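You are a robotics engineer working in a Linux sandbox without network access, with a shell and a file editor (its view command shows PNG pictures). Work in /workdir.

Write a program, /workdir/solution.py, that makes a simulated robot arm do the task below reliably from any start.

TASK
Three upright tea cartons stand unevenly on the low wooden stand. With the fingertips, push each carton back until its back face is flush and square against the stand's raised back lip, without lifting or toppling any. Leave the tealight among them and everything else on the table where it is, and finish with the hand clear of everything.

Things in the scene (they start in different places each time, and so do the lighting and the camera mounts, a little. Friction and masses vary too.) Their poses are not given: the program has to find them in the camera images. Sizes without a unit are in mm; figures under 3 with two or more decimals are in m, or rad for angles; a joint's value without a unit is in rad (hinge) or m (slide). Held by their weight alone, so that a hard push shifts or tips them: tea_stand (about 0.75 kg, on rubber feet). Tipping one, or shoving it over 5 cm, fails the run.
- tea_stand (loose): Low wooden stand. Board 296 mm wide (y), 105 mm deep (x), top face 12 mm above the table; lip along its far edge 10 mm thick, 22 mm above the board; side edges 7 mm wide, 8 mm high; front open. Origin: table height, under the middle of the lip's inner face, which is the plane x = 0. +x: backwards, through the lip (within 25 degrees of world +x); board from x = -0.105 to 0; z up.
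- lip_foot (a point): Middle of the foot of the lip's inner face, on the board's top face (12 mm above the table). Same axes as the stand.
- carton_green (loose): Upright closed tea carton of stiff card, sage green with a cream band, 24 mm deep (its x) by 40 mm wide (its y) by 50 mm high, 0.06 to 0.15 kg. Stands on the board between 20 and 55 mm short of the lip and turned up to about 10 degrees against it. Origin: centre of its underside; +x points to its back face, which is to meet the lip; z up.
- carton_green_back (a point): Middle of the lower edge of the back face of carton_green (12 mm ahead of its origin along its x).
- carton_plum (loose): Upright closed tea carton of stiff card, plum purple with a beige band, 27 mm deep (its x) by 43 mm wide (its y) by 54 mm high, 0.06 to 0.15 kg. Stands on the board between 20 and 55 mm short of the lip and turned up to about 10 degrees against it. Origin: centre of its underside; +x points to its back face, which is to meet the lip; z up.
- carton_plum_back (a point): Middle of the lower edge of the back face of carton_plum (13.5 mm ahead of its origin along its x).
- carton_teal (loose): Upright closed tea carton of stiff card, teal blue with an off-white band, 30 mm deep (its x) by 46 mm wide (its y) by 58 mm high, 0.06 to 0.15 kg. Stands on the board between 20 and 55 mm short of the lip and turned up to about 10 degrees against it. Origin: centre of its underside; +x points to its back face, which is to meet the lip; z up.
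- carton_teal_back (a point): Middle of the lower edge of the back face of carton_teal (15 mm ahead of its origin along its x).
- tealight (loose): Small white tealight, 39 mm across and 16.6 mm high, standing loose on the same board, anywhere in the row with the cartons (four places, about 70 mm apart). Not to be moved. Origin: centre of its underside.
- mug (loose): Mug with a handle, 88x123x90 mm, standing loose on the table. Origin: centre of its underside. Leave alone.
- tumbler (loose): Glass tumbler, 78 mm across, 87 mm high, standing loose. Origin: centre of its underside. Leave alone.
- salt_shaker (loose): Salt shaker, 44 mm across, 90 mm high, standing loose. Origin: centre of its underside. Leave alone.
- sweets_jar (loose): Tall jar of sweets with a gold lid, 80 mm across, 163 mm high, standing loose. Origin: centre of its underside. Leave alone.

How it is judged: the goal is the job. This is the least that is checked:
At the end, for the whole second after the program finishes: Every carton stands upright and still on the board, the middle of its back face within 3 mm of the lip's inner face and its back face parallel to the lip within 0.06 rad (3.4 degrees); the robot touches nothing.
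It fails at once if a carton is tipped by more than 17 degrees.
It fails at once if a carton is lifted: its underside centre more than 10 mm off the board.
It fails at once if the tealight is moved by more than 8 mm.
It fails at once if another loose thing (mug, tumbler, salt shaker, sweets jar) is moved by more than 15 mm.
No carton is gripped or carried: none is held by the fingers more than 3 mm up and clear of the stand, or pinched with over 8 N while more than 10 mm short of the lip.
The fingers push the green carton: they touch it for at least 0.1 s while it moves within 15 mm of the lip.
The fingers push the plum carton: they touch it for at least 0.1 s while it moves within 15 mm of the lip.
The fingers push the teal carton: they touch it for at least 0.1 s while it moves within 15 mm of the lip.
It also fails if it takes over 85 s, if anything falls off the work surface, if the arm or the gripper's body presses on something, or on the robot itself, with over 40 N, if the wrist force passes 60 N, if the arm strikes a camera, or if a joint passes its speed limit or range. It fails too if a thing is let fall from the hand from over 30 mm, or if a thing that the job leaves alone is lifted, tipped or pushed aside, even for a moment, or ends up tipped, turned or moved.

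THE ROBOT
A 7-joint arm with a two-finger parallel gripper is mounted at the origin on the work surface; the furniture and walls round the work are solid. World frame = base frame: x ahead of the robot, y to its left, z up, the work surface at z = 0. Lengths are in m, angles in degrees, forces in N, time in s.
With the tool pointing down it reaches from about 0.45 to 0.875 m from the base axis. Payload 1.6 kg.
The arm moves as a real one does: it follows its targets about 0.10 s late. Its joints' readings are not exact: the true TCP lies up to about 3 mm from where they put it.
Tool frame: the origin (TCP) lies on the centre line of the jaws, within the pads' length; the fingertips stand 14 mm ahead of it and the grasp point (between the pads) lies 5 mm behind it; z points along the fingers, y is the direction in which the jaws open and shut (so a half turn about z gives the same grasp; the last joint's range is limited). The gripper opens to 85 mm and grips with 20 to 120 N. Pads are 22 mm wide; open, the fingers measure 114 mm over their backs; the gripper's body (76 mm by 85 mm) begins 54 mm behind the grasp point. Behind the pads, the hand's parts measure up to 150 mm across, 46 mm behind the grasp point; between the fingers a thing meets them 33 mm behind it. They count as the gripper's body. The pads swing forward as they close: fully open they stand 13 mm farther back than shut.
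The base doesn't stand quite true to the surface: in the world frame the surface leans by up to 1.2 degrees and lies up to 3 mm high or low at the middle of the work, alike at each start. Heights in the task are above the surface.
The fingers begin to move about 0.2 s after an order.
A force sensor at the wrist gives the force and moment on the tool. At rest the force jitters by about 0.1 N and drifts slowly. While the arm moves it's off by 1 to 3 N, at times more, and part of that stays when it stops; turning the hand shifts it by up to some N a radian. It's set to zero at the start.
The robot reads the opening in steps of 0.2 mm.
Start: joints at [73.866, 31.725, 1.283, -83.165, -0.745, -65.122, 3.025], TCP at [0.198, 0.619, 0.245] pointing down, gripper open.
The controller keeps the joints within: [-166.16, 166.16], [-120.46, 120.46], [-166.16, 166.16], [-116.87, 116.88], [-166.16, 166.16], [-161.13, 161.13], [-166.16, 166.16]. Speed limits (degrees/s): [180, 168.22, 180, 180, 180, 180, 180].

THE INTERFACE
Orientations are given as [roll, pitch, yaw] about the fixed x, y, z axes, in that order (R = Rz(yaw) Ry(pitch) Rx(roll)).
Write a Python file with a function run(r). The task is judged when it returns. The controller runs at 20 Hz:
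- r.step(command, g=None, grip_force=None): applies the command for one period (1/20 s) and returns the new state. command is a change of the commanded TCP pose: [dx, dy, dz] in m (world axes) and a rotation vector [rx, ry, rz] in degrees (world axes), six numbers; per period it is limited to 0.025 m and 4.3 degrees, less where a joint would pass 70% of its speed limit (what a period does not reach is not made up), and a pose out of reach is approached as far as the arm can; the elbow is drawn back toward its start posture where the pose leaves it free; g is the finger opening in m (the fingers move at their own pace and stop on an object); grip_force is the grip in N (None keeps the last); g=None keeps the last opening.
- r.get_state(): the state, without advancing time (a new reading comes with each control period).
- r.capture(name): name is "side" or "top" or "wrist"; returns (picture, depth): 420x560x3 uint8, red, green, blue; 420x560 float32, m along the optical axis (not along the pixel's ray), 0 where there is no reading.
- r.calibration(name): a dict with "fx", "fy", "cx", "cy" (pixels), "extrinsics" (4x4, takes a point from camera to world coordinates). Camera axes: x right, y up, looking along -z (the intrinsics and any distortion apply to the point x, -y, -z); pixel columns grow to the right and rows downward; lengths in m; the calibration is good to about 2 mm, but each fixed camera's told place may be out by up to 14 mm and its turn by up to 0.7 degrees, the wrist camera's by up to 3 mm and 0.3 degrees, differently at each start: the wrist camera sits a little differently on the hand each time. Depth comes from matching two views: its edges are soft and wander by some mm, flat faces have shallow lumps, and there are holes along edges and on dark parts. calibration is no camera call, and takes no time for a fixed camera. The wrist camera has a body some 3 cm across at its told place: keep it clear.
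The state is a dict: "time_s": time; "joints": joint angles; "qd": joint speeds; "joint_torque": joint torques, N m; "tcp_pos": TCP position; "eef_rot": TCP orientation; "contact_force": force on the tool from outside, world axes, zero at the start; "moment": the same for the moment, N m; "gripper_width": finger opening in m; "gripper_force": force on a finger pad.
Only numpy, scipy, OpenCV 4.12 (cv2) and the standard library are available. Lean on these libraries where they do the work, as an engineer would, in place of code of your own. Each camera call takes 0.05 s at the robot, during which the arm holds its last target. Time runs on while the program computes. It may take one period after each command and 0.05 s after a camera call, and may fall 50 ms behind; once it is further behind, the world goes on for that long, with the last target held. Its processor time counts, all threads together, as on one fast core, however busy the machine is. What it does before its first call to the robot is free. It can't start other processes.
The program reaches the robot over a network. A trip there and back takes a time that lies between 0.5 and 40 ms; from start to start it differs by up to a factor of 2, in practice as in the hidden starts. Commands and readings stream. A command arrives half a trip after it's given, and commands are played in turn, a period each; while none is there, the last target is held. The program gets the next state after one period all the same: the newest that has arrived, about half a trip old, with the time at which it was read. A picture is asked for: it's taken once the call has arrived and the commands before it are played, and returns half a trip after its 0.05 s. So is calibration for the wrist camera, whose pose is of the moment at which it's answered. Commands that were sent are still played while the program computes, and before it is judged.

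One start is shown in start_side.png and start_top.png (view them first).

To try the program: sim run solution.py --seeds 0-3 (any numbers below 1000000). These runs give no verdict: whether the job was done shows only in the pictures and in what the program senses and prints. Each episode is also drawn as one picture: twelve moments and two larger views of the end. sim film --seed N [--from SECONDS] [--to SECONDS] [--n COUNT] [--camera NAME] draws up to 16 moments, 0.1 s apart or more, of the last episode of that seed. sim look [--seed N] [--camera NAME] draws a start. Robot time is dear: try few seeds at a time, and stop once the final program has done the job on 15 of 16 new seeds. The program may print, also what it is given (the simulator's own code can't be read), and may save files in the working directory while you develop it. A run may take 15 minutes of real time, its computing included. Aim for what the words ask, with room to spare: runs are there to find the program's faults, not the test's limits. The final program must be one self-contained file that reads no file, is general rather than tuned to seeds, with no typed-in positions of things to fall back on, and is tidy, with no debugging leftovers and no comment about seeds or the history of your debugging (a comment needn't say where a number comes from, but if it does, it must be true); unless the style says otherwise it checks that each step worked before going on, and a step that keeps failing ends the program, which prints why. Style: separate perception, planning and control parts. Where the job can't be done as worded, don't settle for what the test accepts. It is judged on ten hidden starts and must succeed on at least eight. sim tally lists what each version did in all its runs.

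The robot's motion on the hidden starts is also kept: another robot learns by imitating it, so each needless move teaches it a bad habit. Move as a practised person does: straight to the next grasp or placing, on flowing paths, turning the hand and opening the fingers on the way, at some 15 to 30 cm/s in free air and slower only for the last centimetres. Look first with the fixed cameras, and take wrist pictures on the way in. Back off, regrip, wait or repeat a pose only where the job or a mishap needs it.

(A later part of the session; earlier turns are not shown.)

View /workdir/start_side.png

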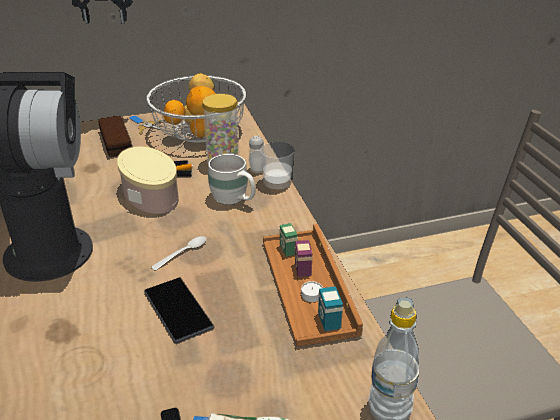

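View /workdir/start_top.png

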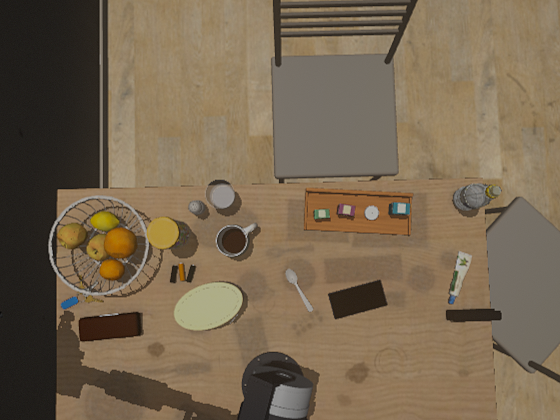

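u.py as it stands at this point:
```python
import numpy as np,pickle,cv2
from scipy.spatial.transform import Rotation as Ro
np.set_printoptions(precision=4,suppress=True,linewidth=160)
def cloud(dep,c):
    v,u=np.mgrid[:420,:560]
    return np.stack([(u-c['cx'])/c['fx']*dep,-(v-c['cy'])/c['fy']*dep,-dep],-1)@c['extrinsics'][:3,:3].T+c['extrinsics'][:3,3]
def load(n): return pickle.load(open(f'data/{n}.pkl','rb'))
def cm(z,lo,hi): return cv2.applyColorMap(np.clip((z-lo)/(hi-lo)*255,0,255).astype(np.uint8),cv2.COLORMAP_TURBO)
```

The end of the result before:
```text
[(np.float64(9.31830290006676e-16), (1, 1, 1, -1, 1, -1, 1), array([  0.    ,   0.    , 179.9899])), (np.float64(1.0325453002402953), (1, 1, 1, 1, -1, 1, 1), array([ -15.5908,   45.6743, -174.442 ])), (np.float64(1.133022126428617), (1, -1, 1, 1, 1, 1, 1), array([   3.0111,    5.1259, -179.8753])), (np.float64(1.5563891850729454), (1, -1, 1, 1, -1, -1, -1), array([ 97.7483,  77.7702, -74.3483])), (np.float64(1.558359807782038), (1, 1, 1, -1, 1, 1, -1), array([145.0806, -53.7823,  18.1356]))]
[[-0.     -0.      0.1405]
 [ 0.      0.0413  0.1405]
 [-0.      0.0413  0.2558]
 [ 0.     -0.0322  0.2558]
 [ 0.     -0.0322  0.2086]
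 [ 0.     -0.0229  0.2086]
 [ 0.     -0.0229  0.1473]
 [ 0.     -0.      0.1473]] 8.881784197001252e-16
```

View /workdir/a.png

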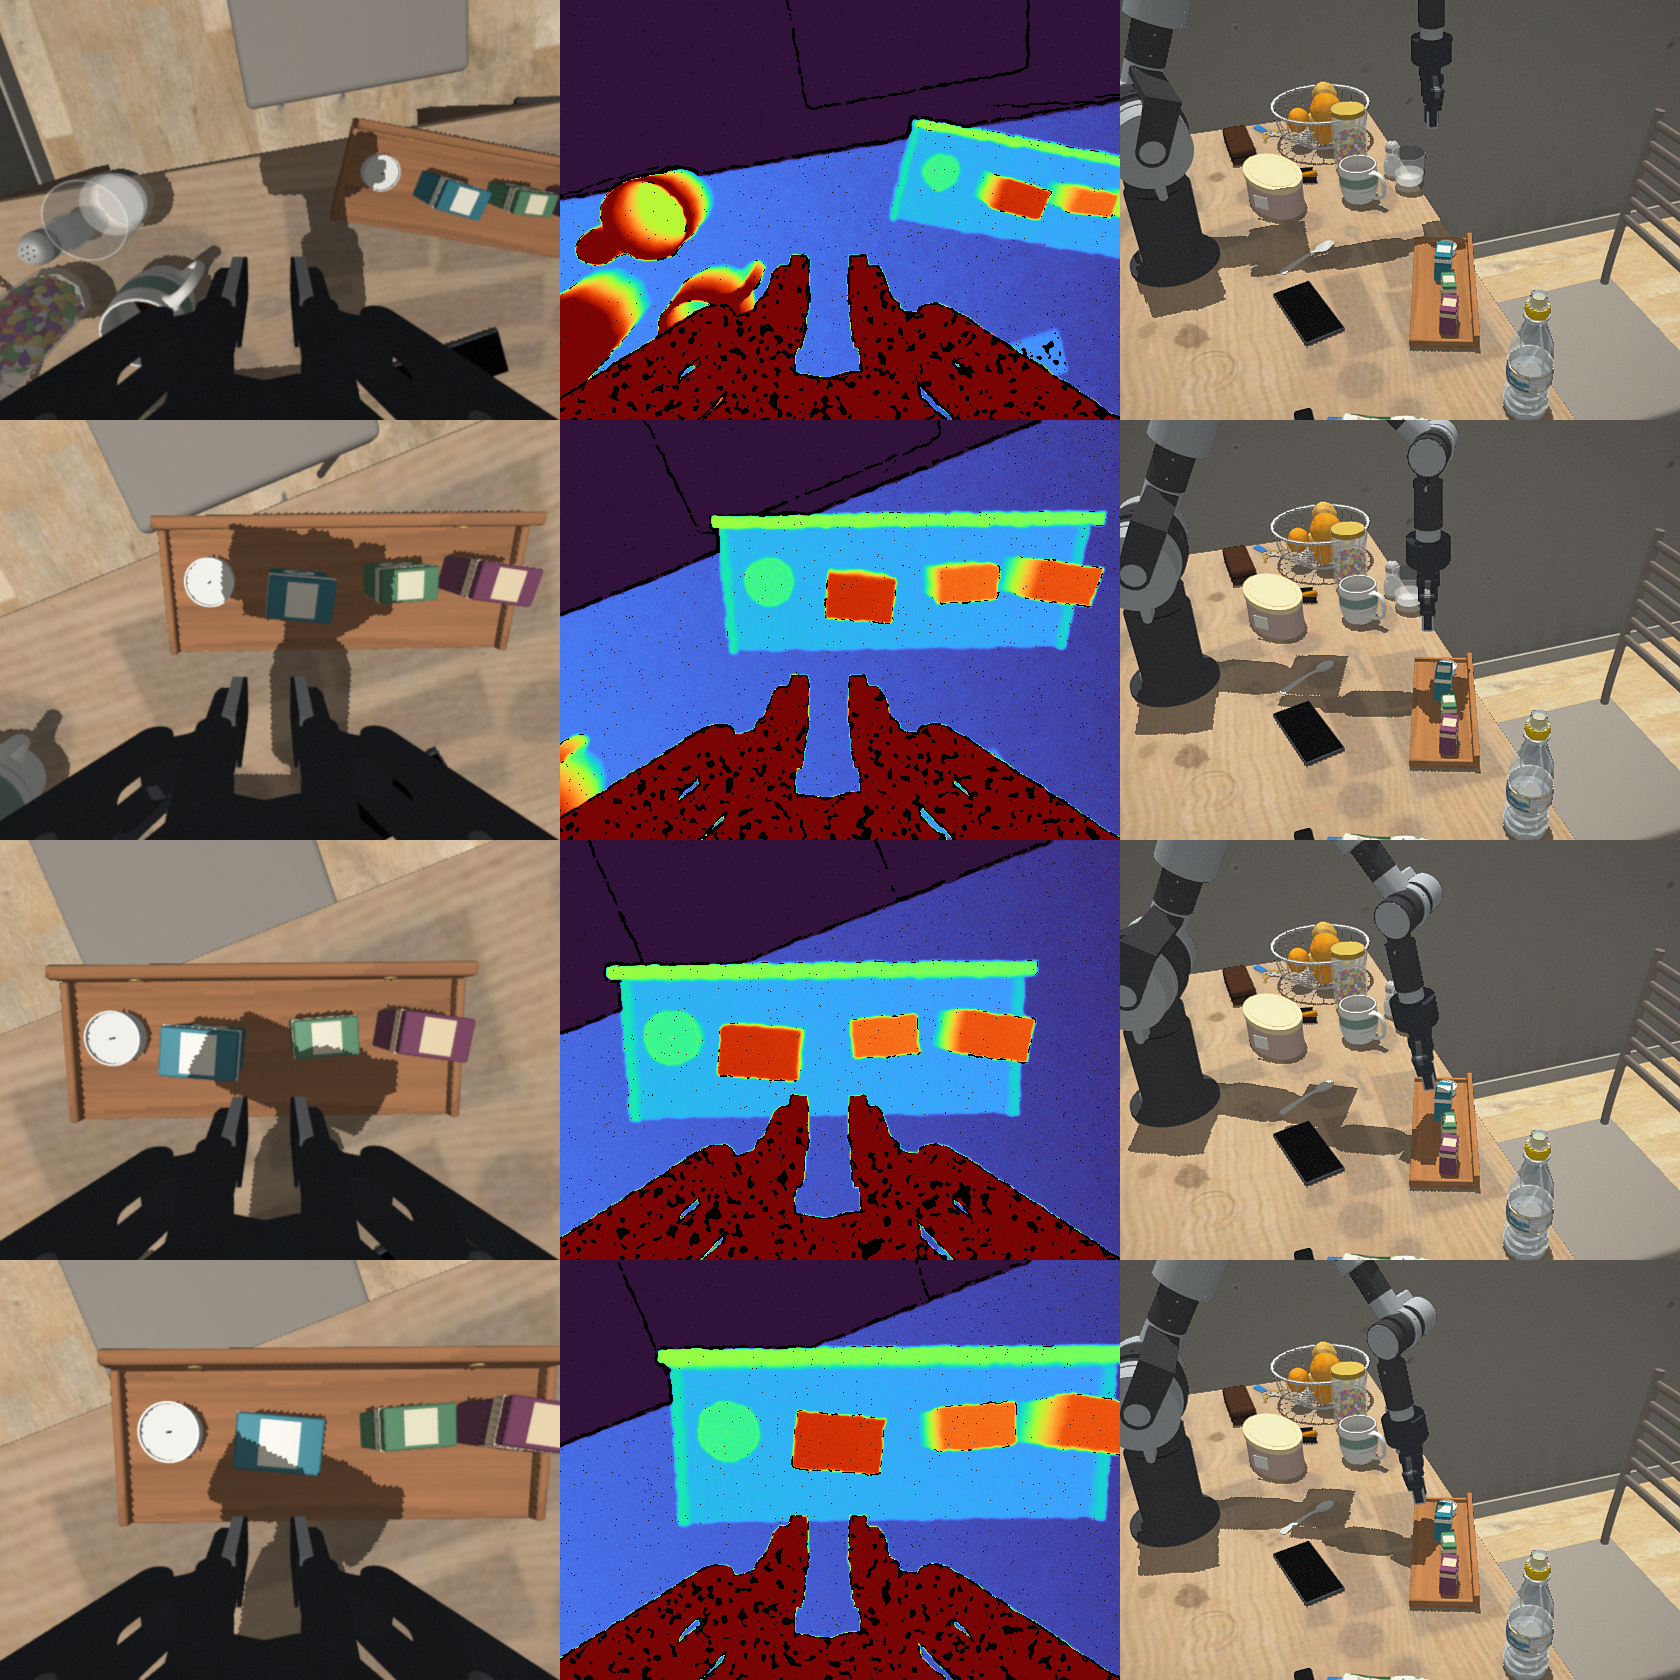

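```bash
cd /workdir; cat > v4.py <<'E'
from u import *
log,shots=load('k0')
for i in list(range(0,80,6))+list(range(100,275,3)):
    s,q,Q=log[i];R=Ro.from_euler('xyz',s['eef_rot'],degrees=True).as_matrix()
    w=s['tcp_pos']-R[:,2]*.2946
    print(i,round(s['time_s'],3),'wr %.3f cmd %.3f'%(np.hypot(*w[:2]),np.hypot(*(q-Q[:,2]*.2946)[:2])),((s['tcp_pos']-log[max(i-2,0)][1])*1e3).round(1),((s['tcp_pos']-log[max(i-3,0)][1])*1e3).round(1),s['joints'].round(1),round(abs(s['qd']).max()),s['contact_force'].round(1))
ims=[np.full((700,700,3),255,np.uint8) for _ in range(2)]
for im in ims:
    for k in range(0,700,50): im[k]=220; im[:,k]=220
    im[100]=0;im[:,350]=0
for d in shots[:3]:
    s=d['state'];print(s['gripper_width'])
    R=Ro.from_euler('xyz',s['eef_rot'],degrees=True).as_matrix()
    im,dep,c=d['wrist'];print(R.T@(c['extrinsics'][:3,3]-s['tcp_pos']))
    g=cv2.morphologyEx(dep,cv2.MORPH_GRADIENT,np.ones((3,3)))
    P=(cloud(dep,c)[(dep>0)&(g<.004)]-s['tcp_pos'])@R
    P=P[P[:,2]<0.02]
    for k in (0,1):
        u=(P[:,k]*5000+350).astype(int);v=(100-P[:,2]*5000).astype(int);m=(u>=0)&(u<700)&(v>=0)&(v<700)
        ims[k][v[m],u[m]]=cm(P[m,0][:,None],0.005,.022)[:,0]
cv2.imwrite('a.png',np.hstack(ims))
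E
python3 v4.py
```

View /workdir/a.png

```text
0 0.05 wr 0.650 cmd 0.650 [-0.5  0.2  0. ] [-0.5  0.2  0. ] [ 73.9  31.8   1.3 -83.2  -0.7 -65.1   3. ] 0 [-0.1 -0.   0. ]
6 0.35 wr 0.649 cmd 0.646 [-1.   0.9  0.2] [ 3.1 -1.1  0.2] [ 73.1  31.7   0.9 -83.4  -0.5 -65.    2.9] 7 [-0.3  1.5  0.6]
12 0.65 wr 0.642 cmd 0.638 [-0.1  0.6  0.8] [ 8.2 -4.3  0.8] [ 70.   31.2  -0.6 -84.2   0.3 -64.6   2.5] 14 [-0.1  1.2  0.1]
18 0.95 wr 0.631 cmd 0.627 [-0.2  0.8  0.9] [10.5 -7.3  0.9] [ 65.1  30.6  -2.7 -85.5   1.5 -64.    2. ] 19 [ 0.6 -1.1 -0.7]
24 1.25 wr 0.618 cmd 0.613 [-0.3  1.1  0.9] [ 10.8 -10.2   0.9] [ 58.8  29.8  -5.3 -87.2   2.9 -63.2   1.3] 23 [ 1.8 -0.4  0. ]
30 1.55 wr 0.603 cmd 0.597 [-0.3  1.3  0.9] [  9.6 -12.7   0.9] [ 51.6  28.9  -8.2 -89.1   4.4 -62.4   0.7] 25 [ 3.1 -0.5  0.2]
36 1.85 wr 0.586 cmd 0.581 [-0.1  1.4  1. ] [  7.2 -14.2   1. ] [ 43.9  27.9 -11.1 -91.1   5.8 -61.5   0.1] 26 [ 5.  -2.3 -0.6]
42 2.15 wr 0.570 cmd 0.565 [0.1 1.4 1. ] [  4.3 -14.5   1. ] [ 36.1  27.  -13.8 -93.1   7.1 -60.7  -0.4] 26 [ 4.2 -2.6 -0.7]
48 2.45 wr 0.555 cmd 0.550 [0.2 1.2 1. ] [  1.6 -13.4   1. ] [ 28.7  26.1 -16.1 -94.9   8.  -60.   -0.7] 24 [ 5.1 -3.6 -0.5]
54 2.75 wr 0.541 cmd 0.537 [0.3 0.8 1. ] [ -0.3 -11.2   1. ] [ 22.   25.2 -17.8 -96.6   8.7 -59.4  -0.8] 20 [ 6.  -4.7 -1.1]
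60 3.05 wr 0.531 cmd 0.528 [0.3 0.4 1. ] [-1.2 -8.1  1. ] [ 16.6  24.4 -18.8 -98.    8.9 -58.9  -0.7] 16 [ 5.6 -7.3  0.7]
66 3.35 wr 0.524 cmd 0.523 [0.2 0.6 1. ] [-0.9 -3.7  1. ] [ 12.8  23.8 -18.9 -99.    8.9 -58.6  -0.3] 10 [ 5.2 -7.9  0.3]
72 3.65 wr 0.522 cmd 0.522 [0.2 0.6 0.9] [0.2 0.6 0.9] [ 11.   23.3 -17.8 -99.5   8.2 -58.4   0.2] 5 [ 5.4 -6.8 -0.1]
78 4.142 wr 0.522 cmd 0.522 [0.2 0.2 0.6] [ 0.1 -0.3  0.3] [  9.9  23.  -16.5 -99.8   7.5 -58.2   0.8] 4 [ 5.4 -7.1 -0.2]
100 5.242 wr 0.504 cmd 0.503 [0.4 0.9 1.1] [-2.4 -4.3 -2.1] [  -5.2   26.8  -16.7 -106.6   10.   -48.    -7.4] 12 [ 5.6 -9.1  0.1]
103 5.392 wr 0.502 cmd 0.502 [0.4 0.9 1.1] [-1.6 -2.6 -1.1] [  -6.7   27.3  -16.8 -107.2   10.4  -47.    -8.4] 8 [ 5.  -8.  -0.5]
106 5.542 wr 0.501 cmd 0.502 [0.3 0.8 1.1] [-0.5 -0.5  0.2] [  -7.5   27.5  -16.8 -107.5   10.6  -46.4   -8.9] 3 [ 5.3 -8.6 -0.2]
109 5.692 wr 0.501 cmd 0.502 [0.2 0.3 0.9] [0.2 0.3 0.9] [  -7.7   27.6  -16.8 -107.5   10.6  -46.3   -9. ] 0 [ 5.3 -8.3  0. ]
112 6.042 wr 0.501 cmd 0.501 [0.2 0.6 0.6] [0.2 0.6 0.6] [  -7.7   27.6  -16.7 -107.6   10.6  -46.3   -9. ] 0 [ 5.5 -8.3  0. ]
115 6.192 wr 0.500 cmd 0.497 [0.3 0.1 0.4] [ 0.  -1.1 -0.4] [  -7.9   27.6  -16.7 -107.8   10.6  -45.7   -9.3] 9 [ 5.5 -8.4  0.2]
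118 6.342 wr 0.495 cmd 0.490 [0.3 0.5 0.5] [-0.6 -2.7 -1.6] [  -8.8   27.5  -16.6 -108.8   11.1  -43.5  -10.6] 19 [ 5.3 -8.2  0.5]
121 6.492 wr 0.487 cmd 0.481 [0.2 0.7 0.9] [-1.1 -3.6 -1.9] [ -10.4   27.5  -16.4 -110.2   12.   -40.2  -12.8] 25 [ 4.8 -8.1 -0.3]
124 6.642 wr 0.477 cmd 0.472 [0.2 0.8 1.5] [-1.3 -3.7 -1.4] [ -12.3   27.5  -16.  -111.9   13.3  -36.4  -15.6] 25 [ 5.7 -8.6  1. ]
127 6.792 wr 0.469 cmd 0.465 [0.2 0.7 2.1] [-1.2 -3.2 -0.5] [ -14.4   27.6  -15.5 -113.4   15.   -32.8  -18.8] 21 [ 5.2 -8.7  0.7]
130 6.942 wr 0.463 cmd 0.461 [-0.1  0.5  2. ] [-1.1 -2.   0.3] [ -16.    27.8  -15.2 -114.5   16.6  -30.2  -21.6] 15 [ 5.2 -8.3  1.2]
133 7.092 wr 0.460 cmd 0.461 [-0.2  0.3  1.5] [-0.4 -0.2  1.2] [ -16.7   27.9  -15.1 -114.9   17.5  -29.2  -23. ] 3 [ 4.9 -8.2  1.1]
136 7.242 wr 0.460 cmd 0.461 [0.2 0.2 1.1] [0.2 0.2 1.1] [ -16.7   28.   -15.  -114.9   17.6  -29.   -23.2] 0 [ 5.6 -8.   1.1]
139 7.583 wr 0.460 cmd 0.460 [0.1 0.4 0.8] [0.1 0.4 0.8] [ -16.7   28.   -15.  -114.9   17.7  -29.   -23.2] 1 [ 5.6 -8.2  1.3]
142 7.733 wr 0.459 cmd 0.457 [0.5 0.7 0.7] [0.6 2.4 0. ] [ -16.2   28.1  -15.2 -115.1   18.   -28.8  -23.2] 7 [ 5.4 -8.   1.4]
145 7.883 wr 0.455 cmd 0.452 [0.2 0.3 0.8] [ 0.3  3.4 -0.4] [ -14.6   28.4  -16.1 -115.5   19.   -28.3  -23.3] 13 [ 5.4 -8.5  1.9]
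148 8.033 wr 0.450 cmd 0.447 [0.2 0.4 0.9] [ 0.3  4.1 -0.6] [ -12.2   28.9  -17.7 -115.9   20.9  -27.7  -23.9] 18 [ 5.2 -8.8  1. ]
151 8.183 wr 0.445 cmd 0.442 [0.3 0.5 0.9] [ 0.2  4.2 -0.6] [  -9.3   29.7  -19.9 -116.2   23.7  -27.3  -25.3] 20 [ 5.3 -8.1  1.3]
154 8.333 wr 0.440 cmd 0.438 [0.2 0.6 0.7] [ 0.1  3.6 -0.5] [  -6.5   30.7  -22.3 -116.4   26.7  -27.1  -27. ] 19 [ 5.5 -9.3  1.5]
157 8.483 wr 0.437 cmd 0.437 [0.2 0.7 0.6] [ 0.1  2.3 -0.1] [  -4.6   31.3  -23.9 -116.5   28.9  -27.1  -28.4] 10 [ 5.4 -8.3  1.4]
160 8.633 wr 0.436 cmd 0.437 [0.3 0.8 0.6] [0.3 0.8 0.6] [  -4.1   31.5  -24.4 -116.5   29.6  -27.1  -28.8] 1 [ 5.5 -8.5  0.9]
163 8.783 wr 0.436 cmd 0.437 [0.3 0.9 0.6] [0.3 0.9 0.6] [  -4.1   31.5  -24.4 -116.5   29.6  -27.1  -28.8] 0 [ 5.6 -8.2  1. ]
166 9.133 wr 0.436 cmd 0.436 [0.2 0.2 0.7] [0.2 0.7 0.7] [  -4.    31.5  -24.5 -116.5   29.6  -27.1  -28.8] 2 [ 5.3 -8.7  1.2]
169 9.283 wr 0.436 cmd 0.436 [-0.2 -0.4  0.5] [-0.2  2.5  0.9] [  -3.1   31.5  -24.8 -116.5   29.3  -27.7  -28.5] 10 [ 5.5 -8.8  1.1]
172 9.433 wr 0.435 cmd 0.434 [ 0.1 -0.1  0.7] [-0.1  4.6  1.4] [  -1.    31.4  -25.5 -116.5   28.7  -28.7  -27.9] 16 [ 5.5 -8.1  1.6]
175 9.583 wr 0.434 cmd 0.433 [0.3 0.2 0.8] [-0.1  6.   1.6] [   1.7   31.3  -26.4 -116.5   27.8  -30.2  -27.2] 19 [ 5.8 -8.1  0.9]
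178 9.733 wr 0.432 cmd 0.432 [0.5 0.2 0.8] [-0.3  6.6  1.8] [   4.6   31.1  -27.4 -116.5   27.   -31.8  -26.5] 20 [ 5.6 -7.8  0.5]
181 9.883 wr 0.431 cmd 0.431 [0.6 0.2 0.8] [-0.4  6.7  1.8] [   7.7   30.9  -28.3 -116.5   26.1  -33.6  -25.9] 20 [ 5.2 -7.8  0.2]
184 10.033 wr 0.430 cmd 0.429 [0.8 0.3 0.8] [-0.5  6.3  1.8] [  10.6   30.8  -29.1 -116.5   25.4  -35.4  -25.4] 18 [ 5.9 -5.7 -0.6]
187 10.183 wr 0.429 cmd 0.428 [0.7 0.3 0.8] [-0.6  5.4  1.6] [  13.1   30.6  -29.7 -116.5   24.8  -36.9  -25.1] 15 [ 5.5 -6.1 -0. ]
190 10.333 wr 0.428 cmd 0.428 [0.5 0.2 0.8] [-0.5  3.9  1.4] [  15.    30.5  -30.2 -116.5   24.4  -38.1  -24.9] 10 [ 5.9 -6.6 -0.4]
193 10.483 wr 0.427 cmd 0.428 [0.5 0.1 0.8] [-0.1  2.   1.1] [  16.1   30.4  -30.5 -116.5   24.2  -38.9  -24.8] 5 [ 6.  -6.2  0.1]
196 10.633 wr 0.427 cmd 0.428 [0.3 0.4 0.8] [0.3 0.4 0.8] [  16.4   30.4  -30.6 -116.5   24.1  -39.1  -24.8] 0 [ 5.7 -6.6  0.2]
199 10.783 wr 0.427 cmd 0.428 [0.2 0.3 0.8] [0.2 0.3 0.8] [  16.4   30.4  -30.6 -116.5   24.1  -39.1  -24.8] 0 [ 5.5 -6.7  0.1]
202 10.933 wr 0.427 cmd 0.427 [0.1 0.2 1.3] [0.1 0.3 0.7] [  16.4   30.5  -30.7 -116.5   24.3  -39.1  -25. ] 7 [ 5.6 -7.   0.1]
205 11.083 wr 0.426 cmd 0.427 [0.5 0.3 2.1] [ 0.5  1.2 -1.4] [  17.2   31.7  -31.7 -116.6   26.5  -38.5  -26.7] 21 [ 5.5 -7.  -0.3]
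208 11.233 wr 0.426 cmd 0.426 [0.2 0.3 1.9] [ 0.2  1.6 -3.4] [  18.4   34.2  -33.2 -116.6   30.4  -37.6  -29.9] 30 [ 5.3 -5.7  0.3]
211 11.383 wr 0.426 cmd 0.425 [-0.1  0.2  1.8] [-0.1  1.7 -4.2] [  19.6   37.2  -34.7 -116.6   35.2  -36.7  -33.8] 33 [ 5.3 -6.8  0.1]
214 11.533 wr 0.425 cmd 0.425 [-0.3  0.2  1.6] [-0.3  1.6 -4. ] [  20.6   40.1  -35.9 -116.7   40.1  -35.9  -37.6] 30 [ 5.3 -6.8 -0. ]
217 11.683 wr 0.424 cmd 0.424 [-0.5  0.1  1.2] [-0.5  1.2 -2.9] [  21.2   42.4  -36.5 -116.7   43.9  -35.4  -40.7] 20 [ 5.7 -6.9  0.6]
220 11.833 wr 0.424 cmd 0.424 [-0.6  0.1  0.9] [-0.6  0.5 -0.8] [  21.4   43.7  -36.8 -116.7   45.9  -35.   -42.3] 6 [ 5.4 -6.5 -0.6]
223 11.983 wr 0.424 cmd 0.424 [-0.1  0.3  0.7] [-0.1  0.3  0.7] [  21.4   43.8  -36.8 -116.7   46.3  -35.   -42.6] 1 [ 6.  -6.4  0.1]
226 12.333 wr 0.424 cmd 0.424 [0.2 0.4 0.9] [0.2 0.4 0.9] [  21.4   43.7  -36.8 -116.7   46.4  -34.9  -42.6] 1 [ 5.8 -6.2  0.2]
229 12.483 wr 0.422 cmd 0.419 [1.4 0.8 1.8] [1.4 0.8 1.8] [  21.9   44.   -37.7 -116.7   48.   -35.1  -44.1] 25 [ 5.7 -6.1  0.3]
232 12.633 wr 0.416 cmd 0.410 [1.3 0.9 2.3] [1.3 0.9 2.3] [  24.2   45.9  -41.8 -116.7   54.   -36.6  -49.5] 56 [ 5.4 -6.2  0.6]
235 12.783 wr 0.406 cmd 0.399 [0.6 1.7 2.5] [0.6 1.7 2.5] [  28.1   50.4  -49.6 -116.8   64.5  -41.2  -58.5] 84 [ 5.4 -6.3  0.6]
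238 12.933 wr 0.395 cmd 0.387 [-0.8  2.6  3.4] [-0.8  2.6  3.4] [  33.4   61.1  -63.2 -116.8   78.7  -54.1  -68.8] 115 [ 5.5 -6.3  0.9]
241 13.083 wr 0.391 cmd 0.378 [-1.5 -4.4 -0.2] [-1.5 -4.4 -0.2] [  35.8   76.6  -77.3 -116.8   89.7  -70.8  -74.3] 83 [ 6.4 -6.3  1.5]
244 13.233 wr 0.391 cmd 0.374 [ 2.2 -6.5 -4.3] [ 2.2 -6.5 -4.3] [  35.9   81.8  -81.2 -116.8   93.3  -75.8  -75.7] 10 [ 5.5 -6.6 -0.1]
247 13.383 wr 0.391 cmd 0.373 [ 8.9 -2.6  1.3] [ 8.9 -2.6  1.3] [  35.9   80.7  -81.1 -116.8   93.9  -76.   -76. ] 12 [ 5.7 -6.5  0.9]
250 13.533 wr 0.390 cmd 0.373 [10.6 -1.4  3.3] [10.6 -1.4  3.3] [  35.8   79.7  -80.5 -116.8   93.7  -75.3  -76. ] 1 [ 5.5 -6.   0.9]
253 13.883 wr 0.391 cmd 0.376 [ 8.4 -3.3  1. ] [ 8.4 -3.3  1. ] [  35.8   80.1  -80.5 -116.8   93.6  -75.2  -75.9] 3 [ 5.7 -6.6  0.6]
256 14.033 wr 0.396 cmd 0.390 [ 5.6 -3.3 -1.1] [ 7.5 -3.4  2.5] [  35.8   80.   -81.  -115.9   92.   -75.7  -74.5] 17 [ 4.5 -6.1  0.5]
259 14.183 wr 0.413 cmd 0.412 [ 6.4 -3.5 -1.2] [10.  -3.5  5.4] [  35.7   79.2  -82.6 -113.2   88.7  -77.3  -71.5] 26 [ 5.  -6.2  0.7]
262 14.333 wr 0.436 cmd 0.437 [ 6.6 -3.3 -1.5] [11.  -3.4  6.6] [  35.3   78.3  -84.5 -109.5   84.5  -79.6  -67.7] 28 [ 5.5 -6.4  0.9]
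265 14.483 wr 0.461 cmd 0.460 [ 6.6 -3.8 -1.9] [10.9 -3.8  6.1] [  34.7   77.1  -85.9 -105.3   80.2  -82.   -63.8] 29 [ 5.3 -6.1  0.7]
268 14.633 wr 0.482 cmd 0.477 [ 6.6 -4.8 -1.3] [10.2 -4.8  5.2] [  34.2   74.8  -85.8 -101.6   75.7  -82.9  -60. ] 30 [ 5.8 -7.2 -0.1]
271 14.783 wr 0.496 cmd 0.484 [ 6.6 -4.4 -0.7] [ 8.5 -4.4  2.9] [ 34.   71.7 -83.8 -99.   71.5 -82.  -56.7] 25 [ 5.8 -6.4  0.8]
274 14.933 wr 0.500 cmd 0.484 [ 7.  -4.9  0.7] [ 7.  -4.9  0.7] [ 34.   68.6 -81.  -98.4  68.4 -79.6 -54.4] 20 [ 5.7 -6.7 -0.3]
0.020049
[ 0.0725  0.0045 -0.1285]
0.020049
[ 0.0724  0.0046 -0.1284]
0.020049
[ 0.0725  0.0045 -0.1285]
```

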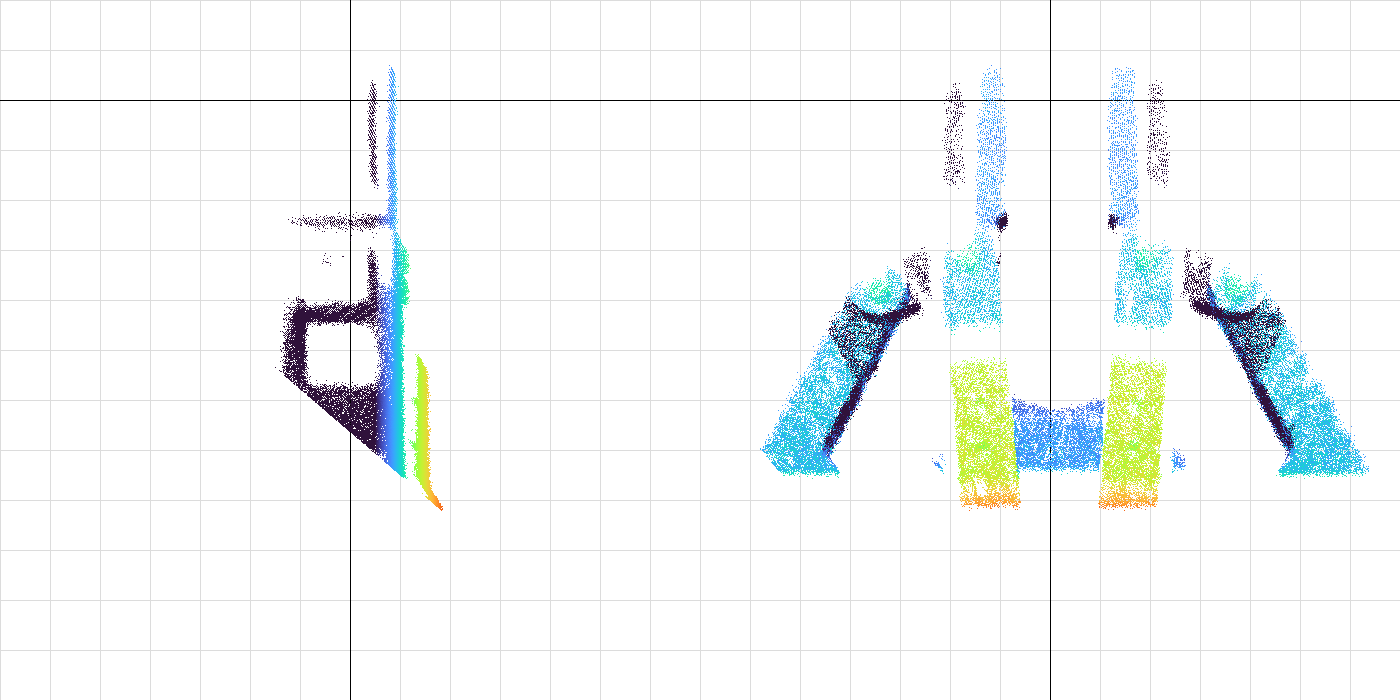

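```bash
cd /workdir; cat > solution.py <<'E'
"""Push three tea cartons flush against the back lip of their stand.

A fixed camera finds the stand roughly. The wrist camera measures stand, cartons
and tealight on the way in. Two fingertips, a little apart, push each carton low
on its front face until the wrist feels the lip. A last wrist picture, taken when
the hand has withdrawn, checks the result.

Units are m, s, N and rad. The stand frame has its origin at the middle of the foot
of the lip's inner face, x through the lip and z up from the board. Paths are those
of the "tip": the middle of the fingertips' leading edges.
"""
from dataclasses import dataclass

import cv2
import numpy as np
from scipy.optimize import least_squares
from scipy.spatial import cKDTree
from scipy.spatial.transform import Rotation, Slerp

# The things.
STAND_WIDTH, BOARD_DEPTH, BOARD_HEIGHT = 0.296, 0.105, 0.012
LIP_THICKNESS, LIP_HEIGHT = 0.010, 0.022
TEALIGHT_RADIUS, TEALIGHT_HEIGHT = 0.0195, 0.0166
CARTON_SIZES = {                                # depth, width, height
    "green": (0.024, 0.040, 0.050),
    "plum": (0.027, 0.043, 0.054),
    "teal": (0.030, 0.046, 0.058),
}

# The robot.
PERIOD = 0.05
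TIP = np.array([0.011, 0.0, 0.014])             # in the tool frame
OPENING = 0.012
# The hand leans so that its tips lead its wider links; less so near the inner reach limit.
LEAN_RADII, LEANS = (0.41, 0.44, 0.50), np.radians((0.0, 3.5, 8.0))

# The motion.
LOOK_HEIGHT, PUSH_HEIGHT, HOP_HEIGHT = 0.115, 0.009, 0.028
RUN_UP = 0.013                                  # kept between the tip and a thing's nearest corner
FREE_SPEED, HOP_SPEED, PUSH_SPEED, SEAT_SPEED = 0.29, 0.18, 0.06, 0.008
ACCELERATION = 0.6
SEAT_BEFORE, SEAT_BEYOND = 0.003, 0.006         # the lip is felt for this far round its expected place
SEAT_FORCE, BUMP_FORCE = 2.0, 8.0

# The checks.
MAX_GAP, MAX_SKEW = 0.002, np.radians(2.5)
ATTEMPTS = 3


class Failure(Exception):
    """A step has failed for good; the message says why."""


# ------------------------------------------------------------------ perception

@dataclass
class Frame:
    origin: np.ndarray
    axes: np.ndarray

    def to_world(self, points):
        return np.asarray(points) @ self.axes.T + self.origin

    def to_local(self, points):
        return (np.asarray(points) - self.origin) @ self.axes

    def moved(self, shift, yaw):
        """This frame shifted along its own axes, then turned about its z."""
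        return Frame(self.to_world(shift), self.axes @ Rotation.from_euler("z", yaw).as_matrix())


@dataclass
class Carton:
    """A carton's centre and turn in the stand frame."""
    name: str
    x: float
    y: float
    yaw: float

    @property
    def depth(self):
        return CARTON_SIZES[self.name][0]

    @property
    def front(self):
        """x of the corner farthest from the lip."""
        width = CARTON_SIZES[self.name][1]
        return self.x - (self.depth * np.cos(self.yaw) + width * abs(np.sin(self.yaw))) / 2

    @property
    def gap(self):
        return -self.x - self.depth * np.cos(self.yaw) / 2

    @property
    def seated(self):
        return self.gap < MAX_GAP and abs(self.yaw) < MAX_SKEW

    def __str__(self):
        return f"{self.name}: gap {self.gap * 1000:.1f} mm, skew {np.degrees(self.yaw):.1f} deg"


@dataclass
class Scene:
    stand: Frame
    cartons: list
    tealight: np.ndarray | None                 # x, y in the stand frame, if seen


def back_project(depth, camera, pose):
    """The pixels' points, moved by the 4x4 pose of the camera; NaN where there is no depth."""
    rows, columns = np.ogrid[:depth.shape[0], :depth.shape[1]]
    z = np.where(depth > 0, depth, np.nan)
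    points = np.dstack([(columns - camera["cx"]) / camera["fx"] * z,
                        (camera["cy"] - rows) / camera["fy"] * z, -z])
    return cv2.transform(points, pose[:3])


def fit_plane(points, tolerances):
    """A frame on the dominant, nearly level plane of the points."""
    points = points[::max(1, len(points) // 4000)]
    origin, normal = np.median(points, axis=0), np.array([0.0, 0.0, 1.0])
    for tolerance in tolerances:
        inliers = points[np.abs((points - origin) @ normal) < tolerance]
        origin = inliers.mean(axis=0)
        normal = np.linalg.eigh(np.cov(inliers.T))[1][:, 0]
        normal *= np.sign(normal[2])
    return Frame(origin, Rotation.align_vectors([normal], [[0, 0, 1]])[0].as_matrix())


def outlines(mask, min_area):
    """Index arrays (rows, columns) of the outline of each sizeable blob."""
    mask = cv2.morphologyEx(mask.astype(np.uint8), cv2.MORPH_OPEN, np.ones((3, 3), np.uint8))
    contours, _ = cv2.findContours(mask, cv2.RETR_EXTERNAL, cv2.CHAIN_APPROX_NONE)
    return [(c[:, 0, 1], c[:, 0, 0]) for c in contours if cv2.contourArea(c) > min_area]


def bounding_box(xy):
    """Centre, (short, long) sides and heading of the short side of the smallest box round the points."""
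    centre, sides, angle = cv2.minAreaRect(np.float32(xy * 1000))
    if sides[0] > sides[1]:
        angle += 90
    return np.array(centre) / 1000, np.sort(sides) / 1000, np.radians((angle + 90) % 180 - 90)


def fit_rectangle(xy):
    """As bounding_box, but fitted through a ragged outline."""
    def distances(p):
        cos, sin = np.cos(p[4]), np.sin(p[4])
        local = (xy - p[:2]) @ np.array([[cos, -sin], [sin, cos]])
        return (np.abs(local) - p[2:4] / 2).max(axis=1) * 1000

    p = least_squares(distances, np.hstack(bounding_box(xy)), loss="soft_l1", f_scale=0.5,
                      x_scale=[1, 1, 1, 1, 50], ftol=1e-4, max_nfev=15).x
    return p[:2], p[2:4], p[4]


def locate_stand(picture, depth, camera):
    """From a fixed camera: the stand's rough frame, or None, and the points seen.

    The stand is a low patch of the right size, of a deeper wood colour than the table.
    """
    pose = np.asarray(camera["extrinsics"])
    points = back_project(depth, camera, pose)
    low = np.abs(points[..., 2]) < 0.06
    table = fit_plane(points[low], (0.02, 0.008, 0.005))
    hue, saturation, value = cv2.split(cv2.cvtColor(cv2.blur(picture, (3, 3)), cv2.COLOR_RGB2HSV))
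    kernel = np.ones((5, 5), np.uint8)
    wood = (cv2.dilate(low.astype(np.uint8), kernel) > 0) & (hue < 25) & (value > 30)
    table_saturation = np.median(saturation[low])
    eye = table.to_local(pose[:3, 3])
    on_rays = back_project(np.ones_like(depth), camera, pose)
    stand, least_misfit = None, 0.04
    for contrast in (25, 35, 45):
        mask = wood & (saturation > table_saturation + contrast)
        for outline in outlines(cv2.morphologyEx(mask.astype(np.uint8), cv2.MORPH_CLOSE, kernel), 1000):
            rays = table.to_local(on_rays[outline]) - eye
            on_board = eye + rays * (BOARD_HEIGHT - eye[2]) / rays[:, 2:]
            centre, sides, yaw = bounding_box(on_board[:, :2])
            misfit = np.abs(sides - (BOARD_DEPTH + LIP_THICKNESS, STAND_WIDTH)).max()
            if misfit < least_misfit:
                middle = table.moved([*centre, BOARD_HEIGHT], yaw)
                stand, least_misfit = middle.moved([(BOARD_DEPTH - LIP_THICKNESS) / 2, 0, 0], 0), misfit
    return stand, points[depth > 0]


def wrist_points(depth, camera, mount, tool):
    """World points of a wrist picture, with the mount's error taken out by the pads in view."""
    points = back_project(depth, camera, mount)
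    smooth = cv2.morphologyEx(depth, cv2.MORPH_GRADIENT, np.ones((3, 3), np.uint8)) < 0.004
    fingers = points[smooth & (np.abs(points[..., 2] + 0.008) < 0.010) & (np.abs(points[..., 1]) < 0.03)]
    if len(fingers) > 100:
        pad_sides = fingers[np.abs(fingers[:, 0] - np.percentile(fingers[:, 0], 70)) < 0.001]
        error = [np.median(pad_sides[:, 0]) - TIP[0], np.percentile(pad_sides[:, 1], (5, 95)).mean(), 0]
        points -= np.clip(error, -0.004, 0.004)
    return tool.to_world(points)


def measure_stand(points, rough):
    """The stand's frame from the board's plane and the lip's top face, or None."""
    x, y, z = np.moveaxis(rough.to_local(points[::3, ::3]), -1, 0)
    on_board = (np.abs(x + BOARD_DEPTH / 2) < 0.04) & (np.abs(y) < 0.125) & (np.abs(z) < 0.025)
    if on_board.sum() < 300:
        return None
    board = fit_plane(points[::3, ::3][on_board], (0.005, 0.002, 0.0015))
    local = board.to_local(points)
    for outline in outlines(np.abs(local[..., 2] - LIP_HEIGHT) < 0.004, 1000):
        xy = local[outline][:, :2]
        thickness, length = bounding_box(xy)[1]
        if thickness < 2.5 * LIP_THICKNESS and abs(length - STAND_WIDTH) < 0.03:
            centre, _, yaw = fit_rectangle(xy)
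            return board.moved([*centre, 0], yaw).moved([-LIP_THICKNESS / 2, 0, 0], 0)
    return None


def measure_scene(points, rough):
    """Stand, cartons and tealight from a wrist picture's points; None unless every carton is seen."""
    stand = measure_stand(points, rough)
    if stand is None:
        return None
    local = stand.to_local(points)
    x, y, z = np.moveaxis(local, -1, 0)
    over_board = (x > -BOARD_DEPTH) & (x < 0.005) & (np.abs(y) < STAND_WIDTH / 2)

    def top_face(depth, width, height):
        faces = [local[o][:, :2] for o in outlines(over_board & (np.abs(z - height) < 0.002), 400)]
        misfits = [np.abs(bounding_box(face)[1] - (depth, width)).max() for face in faces]
        return faces[np.argmin(misfits)] if faces and min(misfits) < 0.007 else None

    cartons = []
    for name, size in CARTON_SIZES.items():
        face = top_face(*size)
        if face is None:
            return None
        centre, _, yaw = fit_rectangle(face)
        cartons.append(Carton(name, *centre, yaw))
    face = top_face(2 * TEALIGHT_RADIUS, 2 * TEALIGHT_RADIUS, TEALIGHT_HEIGHT)
    return Scene(stand, cartons, None if face is None else bounding_box(face)[0])


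# -------------------------------------------------------------------- planning

@dataclass
class Motion:
    """The tip's world position and the tool's orientation for each control period."""
    tips: np.ndarray
    turns: Rotation


def smoothstep(u):
    u = np.clip(u, 0, 1)
    return u * u * (3 - 2 * u)


def hand_turns(stand, tips):
    """Fingers down and leaning toward the lip, jaws along it, camera on the lip's side."""
    lean = np.interp(np.hypot(tips[:, 0], tips[:, 1]), LEAN_RADII, LEANS)
    angles = np.column_stack([np.full_like(lean, np.pi), -lean])
    return Rotation.from_matrix(stand.axes) * Rotation.from_euler("xy", angles)


def timed(path, speed_limits, end_speed=0.0):
    """A finely drawn path sampled once a period, from rest, within speed and acceleration limits."""
    steps = np.diff(path, axis=0)
    lengths = np.maximum(np.linalg.norm(steps, axis=1), 1e-9)
    bends = np.linalg.norm(np.diff(steps / lengths[:, None], axis=0), axis=1)
    curvature = np.pad(2 * bends / (lengths[1:] + lengths[:-1]), 1)
    squared = np.minimum(np.square(speed_limits), ACCELERATION / (curvature + 1e-9))
    squared[0], squared[-1] = 0.0, end_speed ** 2
    gain = 2 * ACCELERATION * np.r_[0, np.cumsum(lengths)]
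    squared = np.minimum.accumulate(squared - gain) + gain
    squared = np.minimum.accumulate((squared + gain)[::-1])[::-1] - gain
    speeds = np.sqrt(np.maximum(squared, 1e-10))
    times = np.r_[0, np.cumsum(2 * lengths / (speeds[1:] + speeds[:-1]))]
    ticks = np.linspace(0, times[-1], int(np.ceil(times[-1] / PERIOD)) + 1)[1:]
    return np.column_stack([np.interp(ticks, times, axis) for axis in path.T])


def through(stand, start, legs, end_speed=0.0):
    """A motion along legs (end in the stand frame, speed, rounding of the corner there)."""
    corners = np.array([start] + [leg[0] for leg in legs])
    u = np.linspace(0, 1, 41)[1:, None]
    path, limits = [corners[:1]], [[0.0]]
    for i, (_, speed, rounding) in enumerate(legs):
        corner = corners[i + 1]
        if i == len(legs) - 1:
            pieces = [path[-1][-1] * (1 - u) + corner * u]
        else:
            enter, leave = (corner + arm * min(0.49, rounding / max(np.linalg.norm(arm), 1e-9))
                            for arm in (corners[i] - corner, corners[i + 2] - corner))
            pieces = [path[-1][-1] * (1 - u) + enter * u,
                      enter * (1 - u) ** 2 + 2 * corner * u * (1 - u) + leave * u ** 2]
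        path += pieces
        limits.append(np.full(len(u) * len(pieces), speed))
    tips = stand.to_world(timed(np.vstack(path), np.hstack(limits), end_speed))
    return Motion(tips, hand_turns(stand, tips))


def viewpoint(y, rise=0.0):
    """A place of the tip, in the stand frame, from which the wrist camera sees the whole stand."""
    return np.array([-0.09, y, LOOK_HEIGHT + abs(y) / 2 + rise])


def plan_transit(tip, turn, stand, points):
    """Swing round the base to above the stand, sinking once the tall things are passed."""
    goal = stand.to_world(viewpoint(0.0))
    u = np.linspace(0, 1, 200)
    bearing = np.interp(u, (0, 1), [np.arctan2(p[1], p[0]) for p in (tip, goal)])
    radius = np.interp((1 - u) ** 3, (0, 1), [np.hypot(p[0], p[1]) for p in (goal, tip)])
    xy = np.column_stack([radius * np.cos(bearing), radius * np.sin(bearing)])
    tall = points[(points[:, 2] > goal[2] - 0.02) & (points[:, 2] < tip[2])]
    near = np.isfinite(cKDTree(tall[::4, :2]).query(xy, distance_upper_bound=0.07)[0])
    passed = min(u[near].max(initial=0.4), 0.85)
    z = tip[2] + (goal[2] - tip[2]) * np.clip((u - passed) / (1 - passed), 0, 1) ** 2
    tips = timed(np.column_stack([xy, z]), np.full(len(u), FREE_SPEED))
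    swing = Slerp((0, 1), Rotation.concatenate([turn, hand_turns(stand, tips)[-1]]))
    return Motion(tips, swing(smoothstep(np.linspace(0, 1, len(tips)))))


def plan_push(tip, scene, carton, waiting):
    """Come in front of the carton and push it to just short of the lip.

    From the lip, the hand backs out round the cartons still waiting and hops over the tealight.
    """
    start = scene.stand.to_local(tip)
    lane = carton.front - RUN_UP
    if start[2] > HOP_HEIGHT:
        above_cartons = max(size[2] for size in CARTON_SIZES.values()) + 0.015
        legs = [((lane, carton.y, above_cartons), FREE_SPEED, 0.03)]
    else:
        def on_the_way(y):
            return min(start[1], carton.y) <= y <= max(start[1], carton.y)

        lane = min(c.front for c in waiting if on_the_way(c.y)) - RUN_UP
        legs = [((lane, start[1], HOP_HEIGHT), HOP_SPEED, 0.025)]
        if scene.tealight is None or on_the_way(scene.tealight[1]):
            sink_from = carton.y + 0.015 * np.sign(start[1] - carton.y)
            legs.append(((lane, sink_from, HOP_HEIGHT), HOP_SPEED, 0.025))
    legs.append(((lane, carton.y, PUSH_HEIGHT), HOP_SPEED, 0.010))
    legs.append(((-carton.depth - SEAT_BEFORE, carton.y, PUSH_HEIGHT), PUSH_SPEED, 0.0))
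    return through(scene.stand, start, legs, SEAT_SPEED)


def plan_seating(stand, carton):
    """The slow end of a push, to be cut short when the lip is felt."""
    x = -carton.depth + np.arange(-SEAT_BEFORE, SEAT_BEYOND, SEAT_SPEED * PERIOD)[1:]
    tips = stand.to_world([(each, carton.y, PUSH_HEIGHT) for each in x])
    return Motion(tips, hand_turns(stand, tips))


def plan_withdrawal(tip, stand):
    """Back away from the cartons and rise until the whole stand is in view."""
    start = stand.to_local(tip)
    legs = [(start + (-0.02, 0, 0.008), HOP_SPEED, 0.02),
            (start + (-0.04, 0, 0.07), FREE_SPEED, 0.03),
            (viewpoint(start[1] / 2), FREE_SPEED, 0.0)]
    return through(stand, start, legs)


def plan_wider_view(tip, stand, rise):
    return through(stand, stand.to_local(tip), [(viewpoint(0.0, rise), FREE_SPEED, 0.0)])


# --------------------------------------------------------------------- control

class Arm:
    """Plays motions, watching the wrist force. tip and turn are the commanded pose."""

    def __init__(self, robot):
        self.robot = robot
        self.camera = robot.calibration("wrist")
        self.state = robot.get_state()
        tool, pose = self.tool, np.asarray(self.camera["extrinsics"])
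        self.mount = np.column_stack([tool.axes.T @ pose[:3, :3], tool.to_local(pose[:3, 3])])
        self.adopt_measured_pose()

    @property
    def tool(self):
        turn = Rotation.from_euler("xyz", self.state["eef_rot"], degrees=True)
        return Frame(np.asarray(self.state["tcp_pos"]), turn.as_matrix())

    @property
    def force(self):
        return np.array(self.state["contact_force"])

    def adopt_measured_pose(self):
        self.tip, self.turn = self.tool.to_world(TIP), Rotation.from_matrix(self.tool.axes)

    def step(self, tip, turn):
        shift = (tip - turn.apply(TIP)) - (self.tip - self.turn.apply(TIP))
        twist = (turn * self.turn.inv()).as_rotvec(degrees=True)
        self.state = self.robot.step(np.r_[shift, twist], OPENING)
        self.tip, self.turn = tip, turn

    def play(self, motion, stop=None):
        """Returns False if stop(change of force since the start) cut the motion short."""
        baseline = self.force
        for tip, turn in zip(motion.tips, motion.turns):
            self.step(tip, turn)
            if stop is not None and stop(self.force - baseline):
                return False
        return True

    def look(self):
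        """World points from the wrist camera, once the arm has caught up with its target."""
        for _ in range(2):
            self.step(self.tip, self.turn)
        _, depth = self.robot.capture("wrist")
        self.state = self.robot.get_state()
        if np.linalg.norm(self.tool.to_world(TIP) - self.tip) > 0.003:
            self.adopt_measured_pose()
        return wrist_points(depth, self.camera, self.mount, self.tool)


def find_stand(robot):
    for name in ("top", "side") * ATTEMPTS:
        stand, points = locate_stand(*robot.capture(name), robot.calibration(name))
        if stand is not None:
            return stand, points
    raise Failure("the fixed cameras do not find the stand")


def survey(arm, stand):
    """Measure the scene from where the hand is, or else from higher up."""
    for attempt in range(ATTEMPTS):
        if attempt:
            arm.play(plan_wider_view(arm.tip, stand, 0.025 * attempt))
        scene = measure_scene(arm.look(), stand)
        if scene is not None:
            print("Seen:", "; ".join(map(str, scene.cartons)))
            return scene
    raise Failure("the wrist camera does not find the stand with three upright cartons")


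def push(arm, scene, carton, waiting):
    """Push one carton home. True if the lip stopped it where it should."""
    stand = scene.stand
    if not arm.play(plan_push(arm.tip, scene, carton, waiting), lambda f: np.linalg.norm(f) > BUMP_FORCE):
        print(f"{carton.name}: the hand met resistance short of the lip")
        return False
    if arm.play(plan_seating(stand, carton), lambda f: -f @ stand.axes[:, 0] > SEAT_FORCE):
        print(f"{carton.name}: the lip was not felt")
        return False
    return True


def seat_cartons(robot):
    arm = Arm(robot)
    stand, points = find_stand(robot)
    came_from = stand.to_local(arm.tip)[1]
    arm.play(plan_transit(arm.tip, arm.turn, stand, points))
    scene = survey(arm, stand)
    if abs(arm.state["gripper_width"] - OPENING) > 0.004:
        raise Failure("the fingers did not reach their pushing width")
    for attempt in range(ATTEMPTS + 1):
        # The far end first: the hand carries on the way it came.
        waiting = sorted((c for c in scene.cartons if not c.seated), key=lambda c: -abs(c.y - came_from))
        if not waiting:
            return
        if attempt == ATTEMPTS:
            raise Failure("still not flush and square: " + "; ".join(map(str, waiting)))
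        while waiting and push(arm, scene, waiting[0], waiting):
            waiting.pop(0)
        arm.play(plan_withdrawal(arm.tip, scene.stand))
        scene = survey(arm, scene.stand)


def run(r):
    cv2.setNumThreads(1)
    try:
        seat_cartons(r)
        print("Done: all three cartons are flush and square against the lip.")
    except Failure as failure:
        print("Stopped:", failure)
E
cat > wrap.py <<'E'

_run=run
def run(r):
    import pickle
    class W:
        def __init__(s): s.log=[];s.caps=[];s.cal={}
        def step(s,c,g=None,grip_force=None):
            st=r.step(c,g,grip_force);s.log.append((np.array(c),st));return st
        def get_state(s): return r.get_state()
        def calibration(s,n): s.cal[n]=r.calibration(n);return s.cal[n]
        def capture(s,n):
            o=r.capture(n);s.caps.append((n,o,r.get_state(),len(s.log)));return o
    w=W();s0=r.get_state()
    try: _run(w)
    finally:
        k=int(w.caps[0][1][0].sum())%1000000
        print('KEY',k)
        pickle.dump((s0,w.log,w.caps,w.cal),open('data/r_%d.pkl'%k,'wb'))
E
cat > dev.sh <<'E'
cat solution.py wrap.py > dev.py
sim run dev.py --seeds $1 > out.txt; grep -v -e KEY -e printed out.txt
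awk '/^seed [0-9]+:/{s=$2;sub(":","",s)} /KEY/{system("mv data/r_"$2".pkl data/r"s".pkl")}' out.txt
E
cat > t1.py <<'E'
from u import *
import solution as S,time
for i in range(6):
    d=load(f's{i}')
    for n in ('top','side'):
        t=time.process_time();st,p=S.locate_stand(*d[n]);t=time.process_time()-t
        print(i,n,None if st is None else (st.origin,Ro.from_matrix(st.axes).as_euler('xyz',degrees=True)),round(t,3))
rough,p=S.locate_stand(*load('s0')['top'])
for d in load('k0')[1][:4]:
    s=d['state'];tool=S.Frame(s['tcp_pos'],Ro.from_euler('xyz',s['eef_rot'],degrees=True).as_matrix())
    im,dep,c=d['wrist'];E=c['extrinsics'];m=np.column_stack([tool.axes.T@E[:3,:3],tool.to_local(E[:3,3])])
    t=time.process_time();sc=S.measure_scene(S.wrist_points(dep,c,m,tool),rough);t=time.process_time()-t
    print(t, sc and (sc.stand.origin,Ro.from_matrix(sc.stand.axes).as_euler('xyz',degrees=True),[(str(c),round(c.y,4)) for c in sc.cartons],sc.tealight))
E
OMP_NUM_THREADS=1 OPENBLAS_NUM_THREADS=1 python3 t1.py
```

```text
0 top (array([ 0.5175, -0.2815,  0.0185]), array([  0.7076,   0.1108, -20.9315])) 0.041
0 side (array([ 0.5084, -0.2759,  0.0041]), array([  0.779 ,   0.5373, -20.3209])) 0.016
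1 top (array([ 0.5011, -0.1881,  0.0059]), array([ 1.1476, -0.1233, -5.4828])) 0.018
1 side (array([ 0.5197, -0.2014, -0.0009]), array([ 0.5114,  0.0735, -5.8037])) 0.016
2 top (array([ 0.5161, -0.2767,  0.015 ]), array([  1.0012,  -0.207 , -19.3738])) 0.015
2 side (array([ 0.5192, -0.2558,  0.0139]), array([  1.0303,  -0.2801, -18.9758])) 0.013
3 top (array([ 0.5026, -0.2959,  0.0216]), array([  0.2305,  -0.115 , -11.2177])) 0.013
3 side (array([ 0.5144, -0.2724,  0.0021]), array([  0.0834,  -0.3421, -11.7068])) 0.013
4 top (array([ 0.5083, -0.2495,  0.0037]), array([  0.6976,   0.1854, -19.7161])) 0.015
4 side (array([ 0.5186, -0.2477,  0.0067]), array([  0.8601,   0.357 , -19.089 ])) 0.013
5 top (array([ 0.5028, -0.2753,  0.0042]), array([  0.6899,  -0.1464, -13.0989])) 0.014
5 side (array([ 0.5015, -0.2684,  0.0182]), array([  0.941 ,  -0.0913, -12.3213])) 0.014
0.017792816999999905 None
0.03523431600000004 (array([ 0.511 , -0.282 ,  0.0102]), array([  0.7712,   0.6016, -20.4312]), [('green: gap 27.2 mm, skew 4.1 deg', np.float64(-0.0371)), ('plum: gap 25.6 mm, skew -8.7 deg', np.float64(-0.1028)), ('teal: gap 32.1 mm, skew -5.7 deg', np.float64(0.0397))], None)
0.026805305 (array([ 0.5108, -0.281 ,  0.0104]), array([  0.7772,   0.5728, -20.3514]), [('green: gap 26.9 mm, skew 4.3 deg', np.float64(-0.0381)), ('plum: gap 25.8 mm, skew -8.1 deg', np.float64(-0.104)), ('teal: gap 31.9 mm, skew -5.3 deg', np.float64(0.0381))], None)
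0.020968267999999957 None
```

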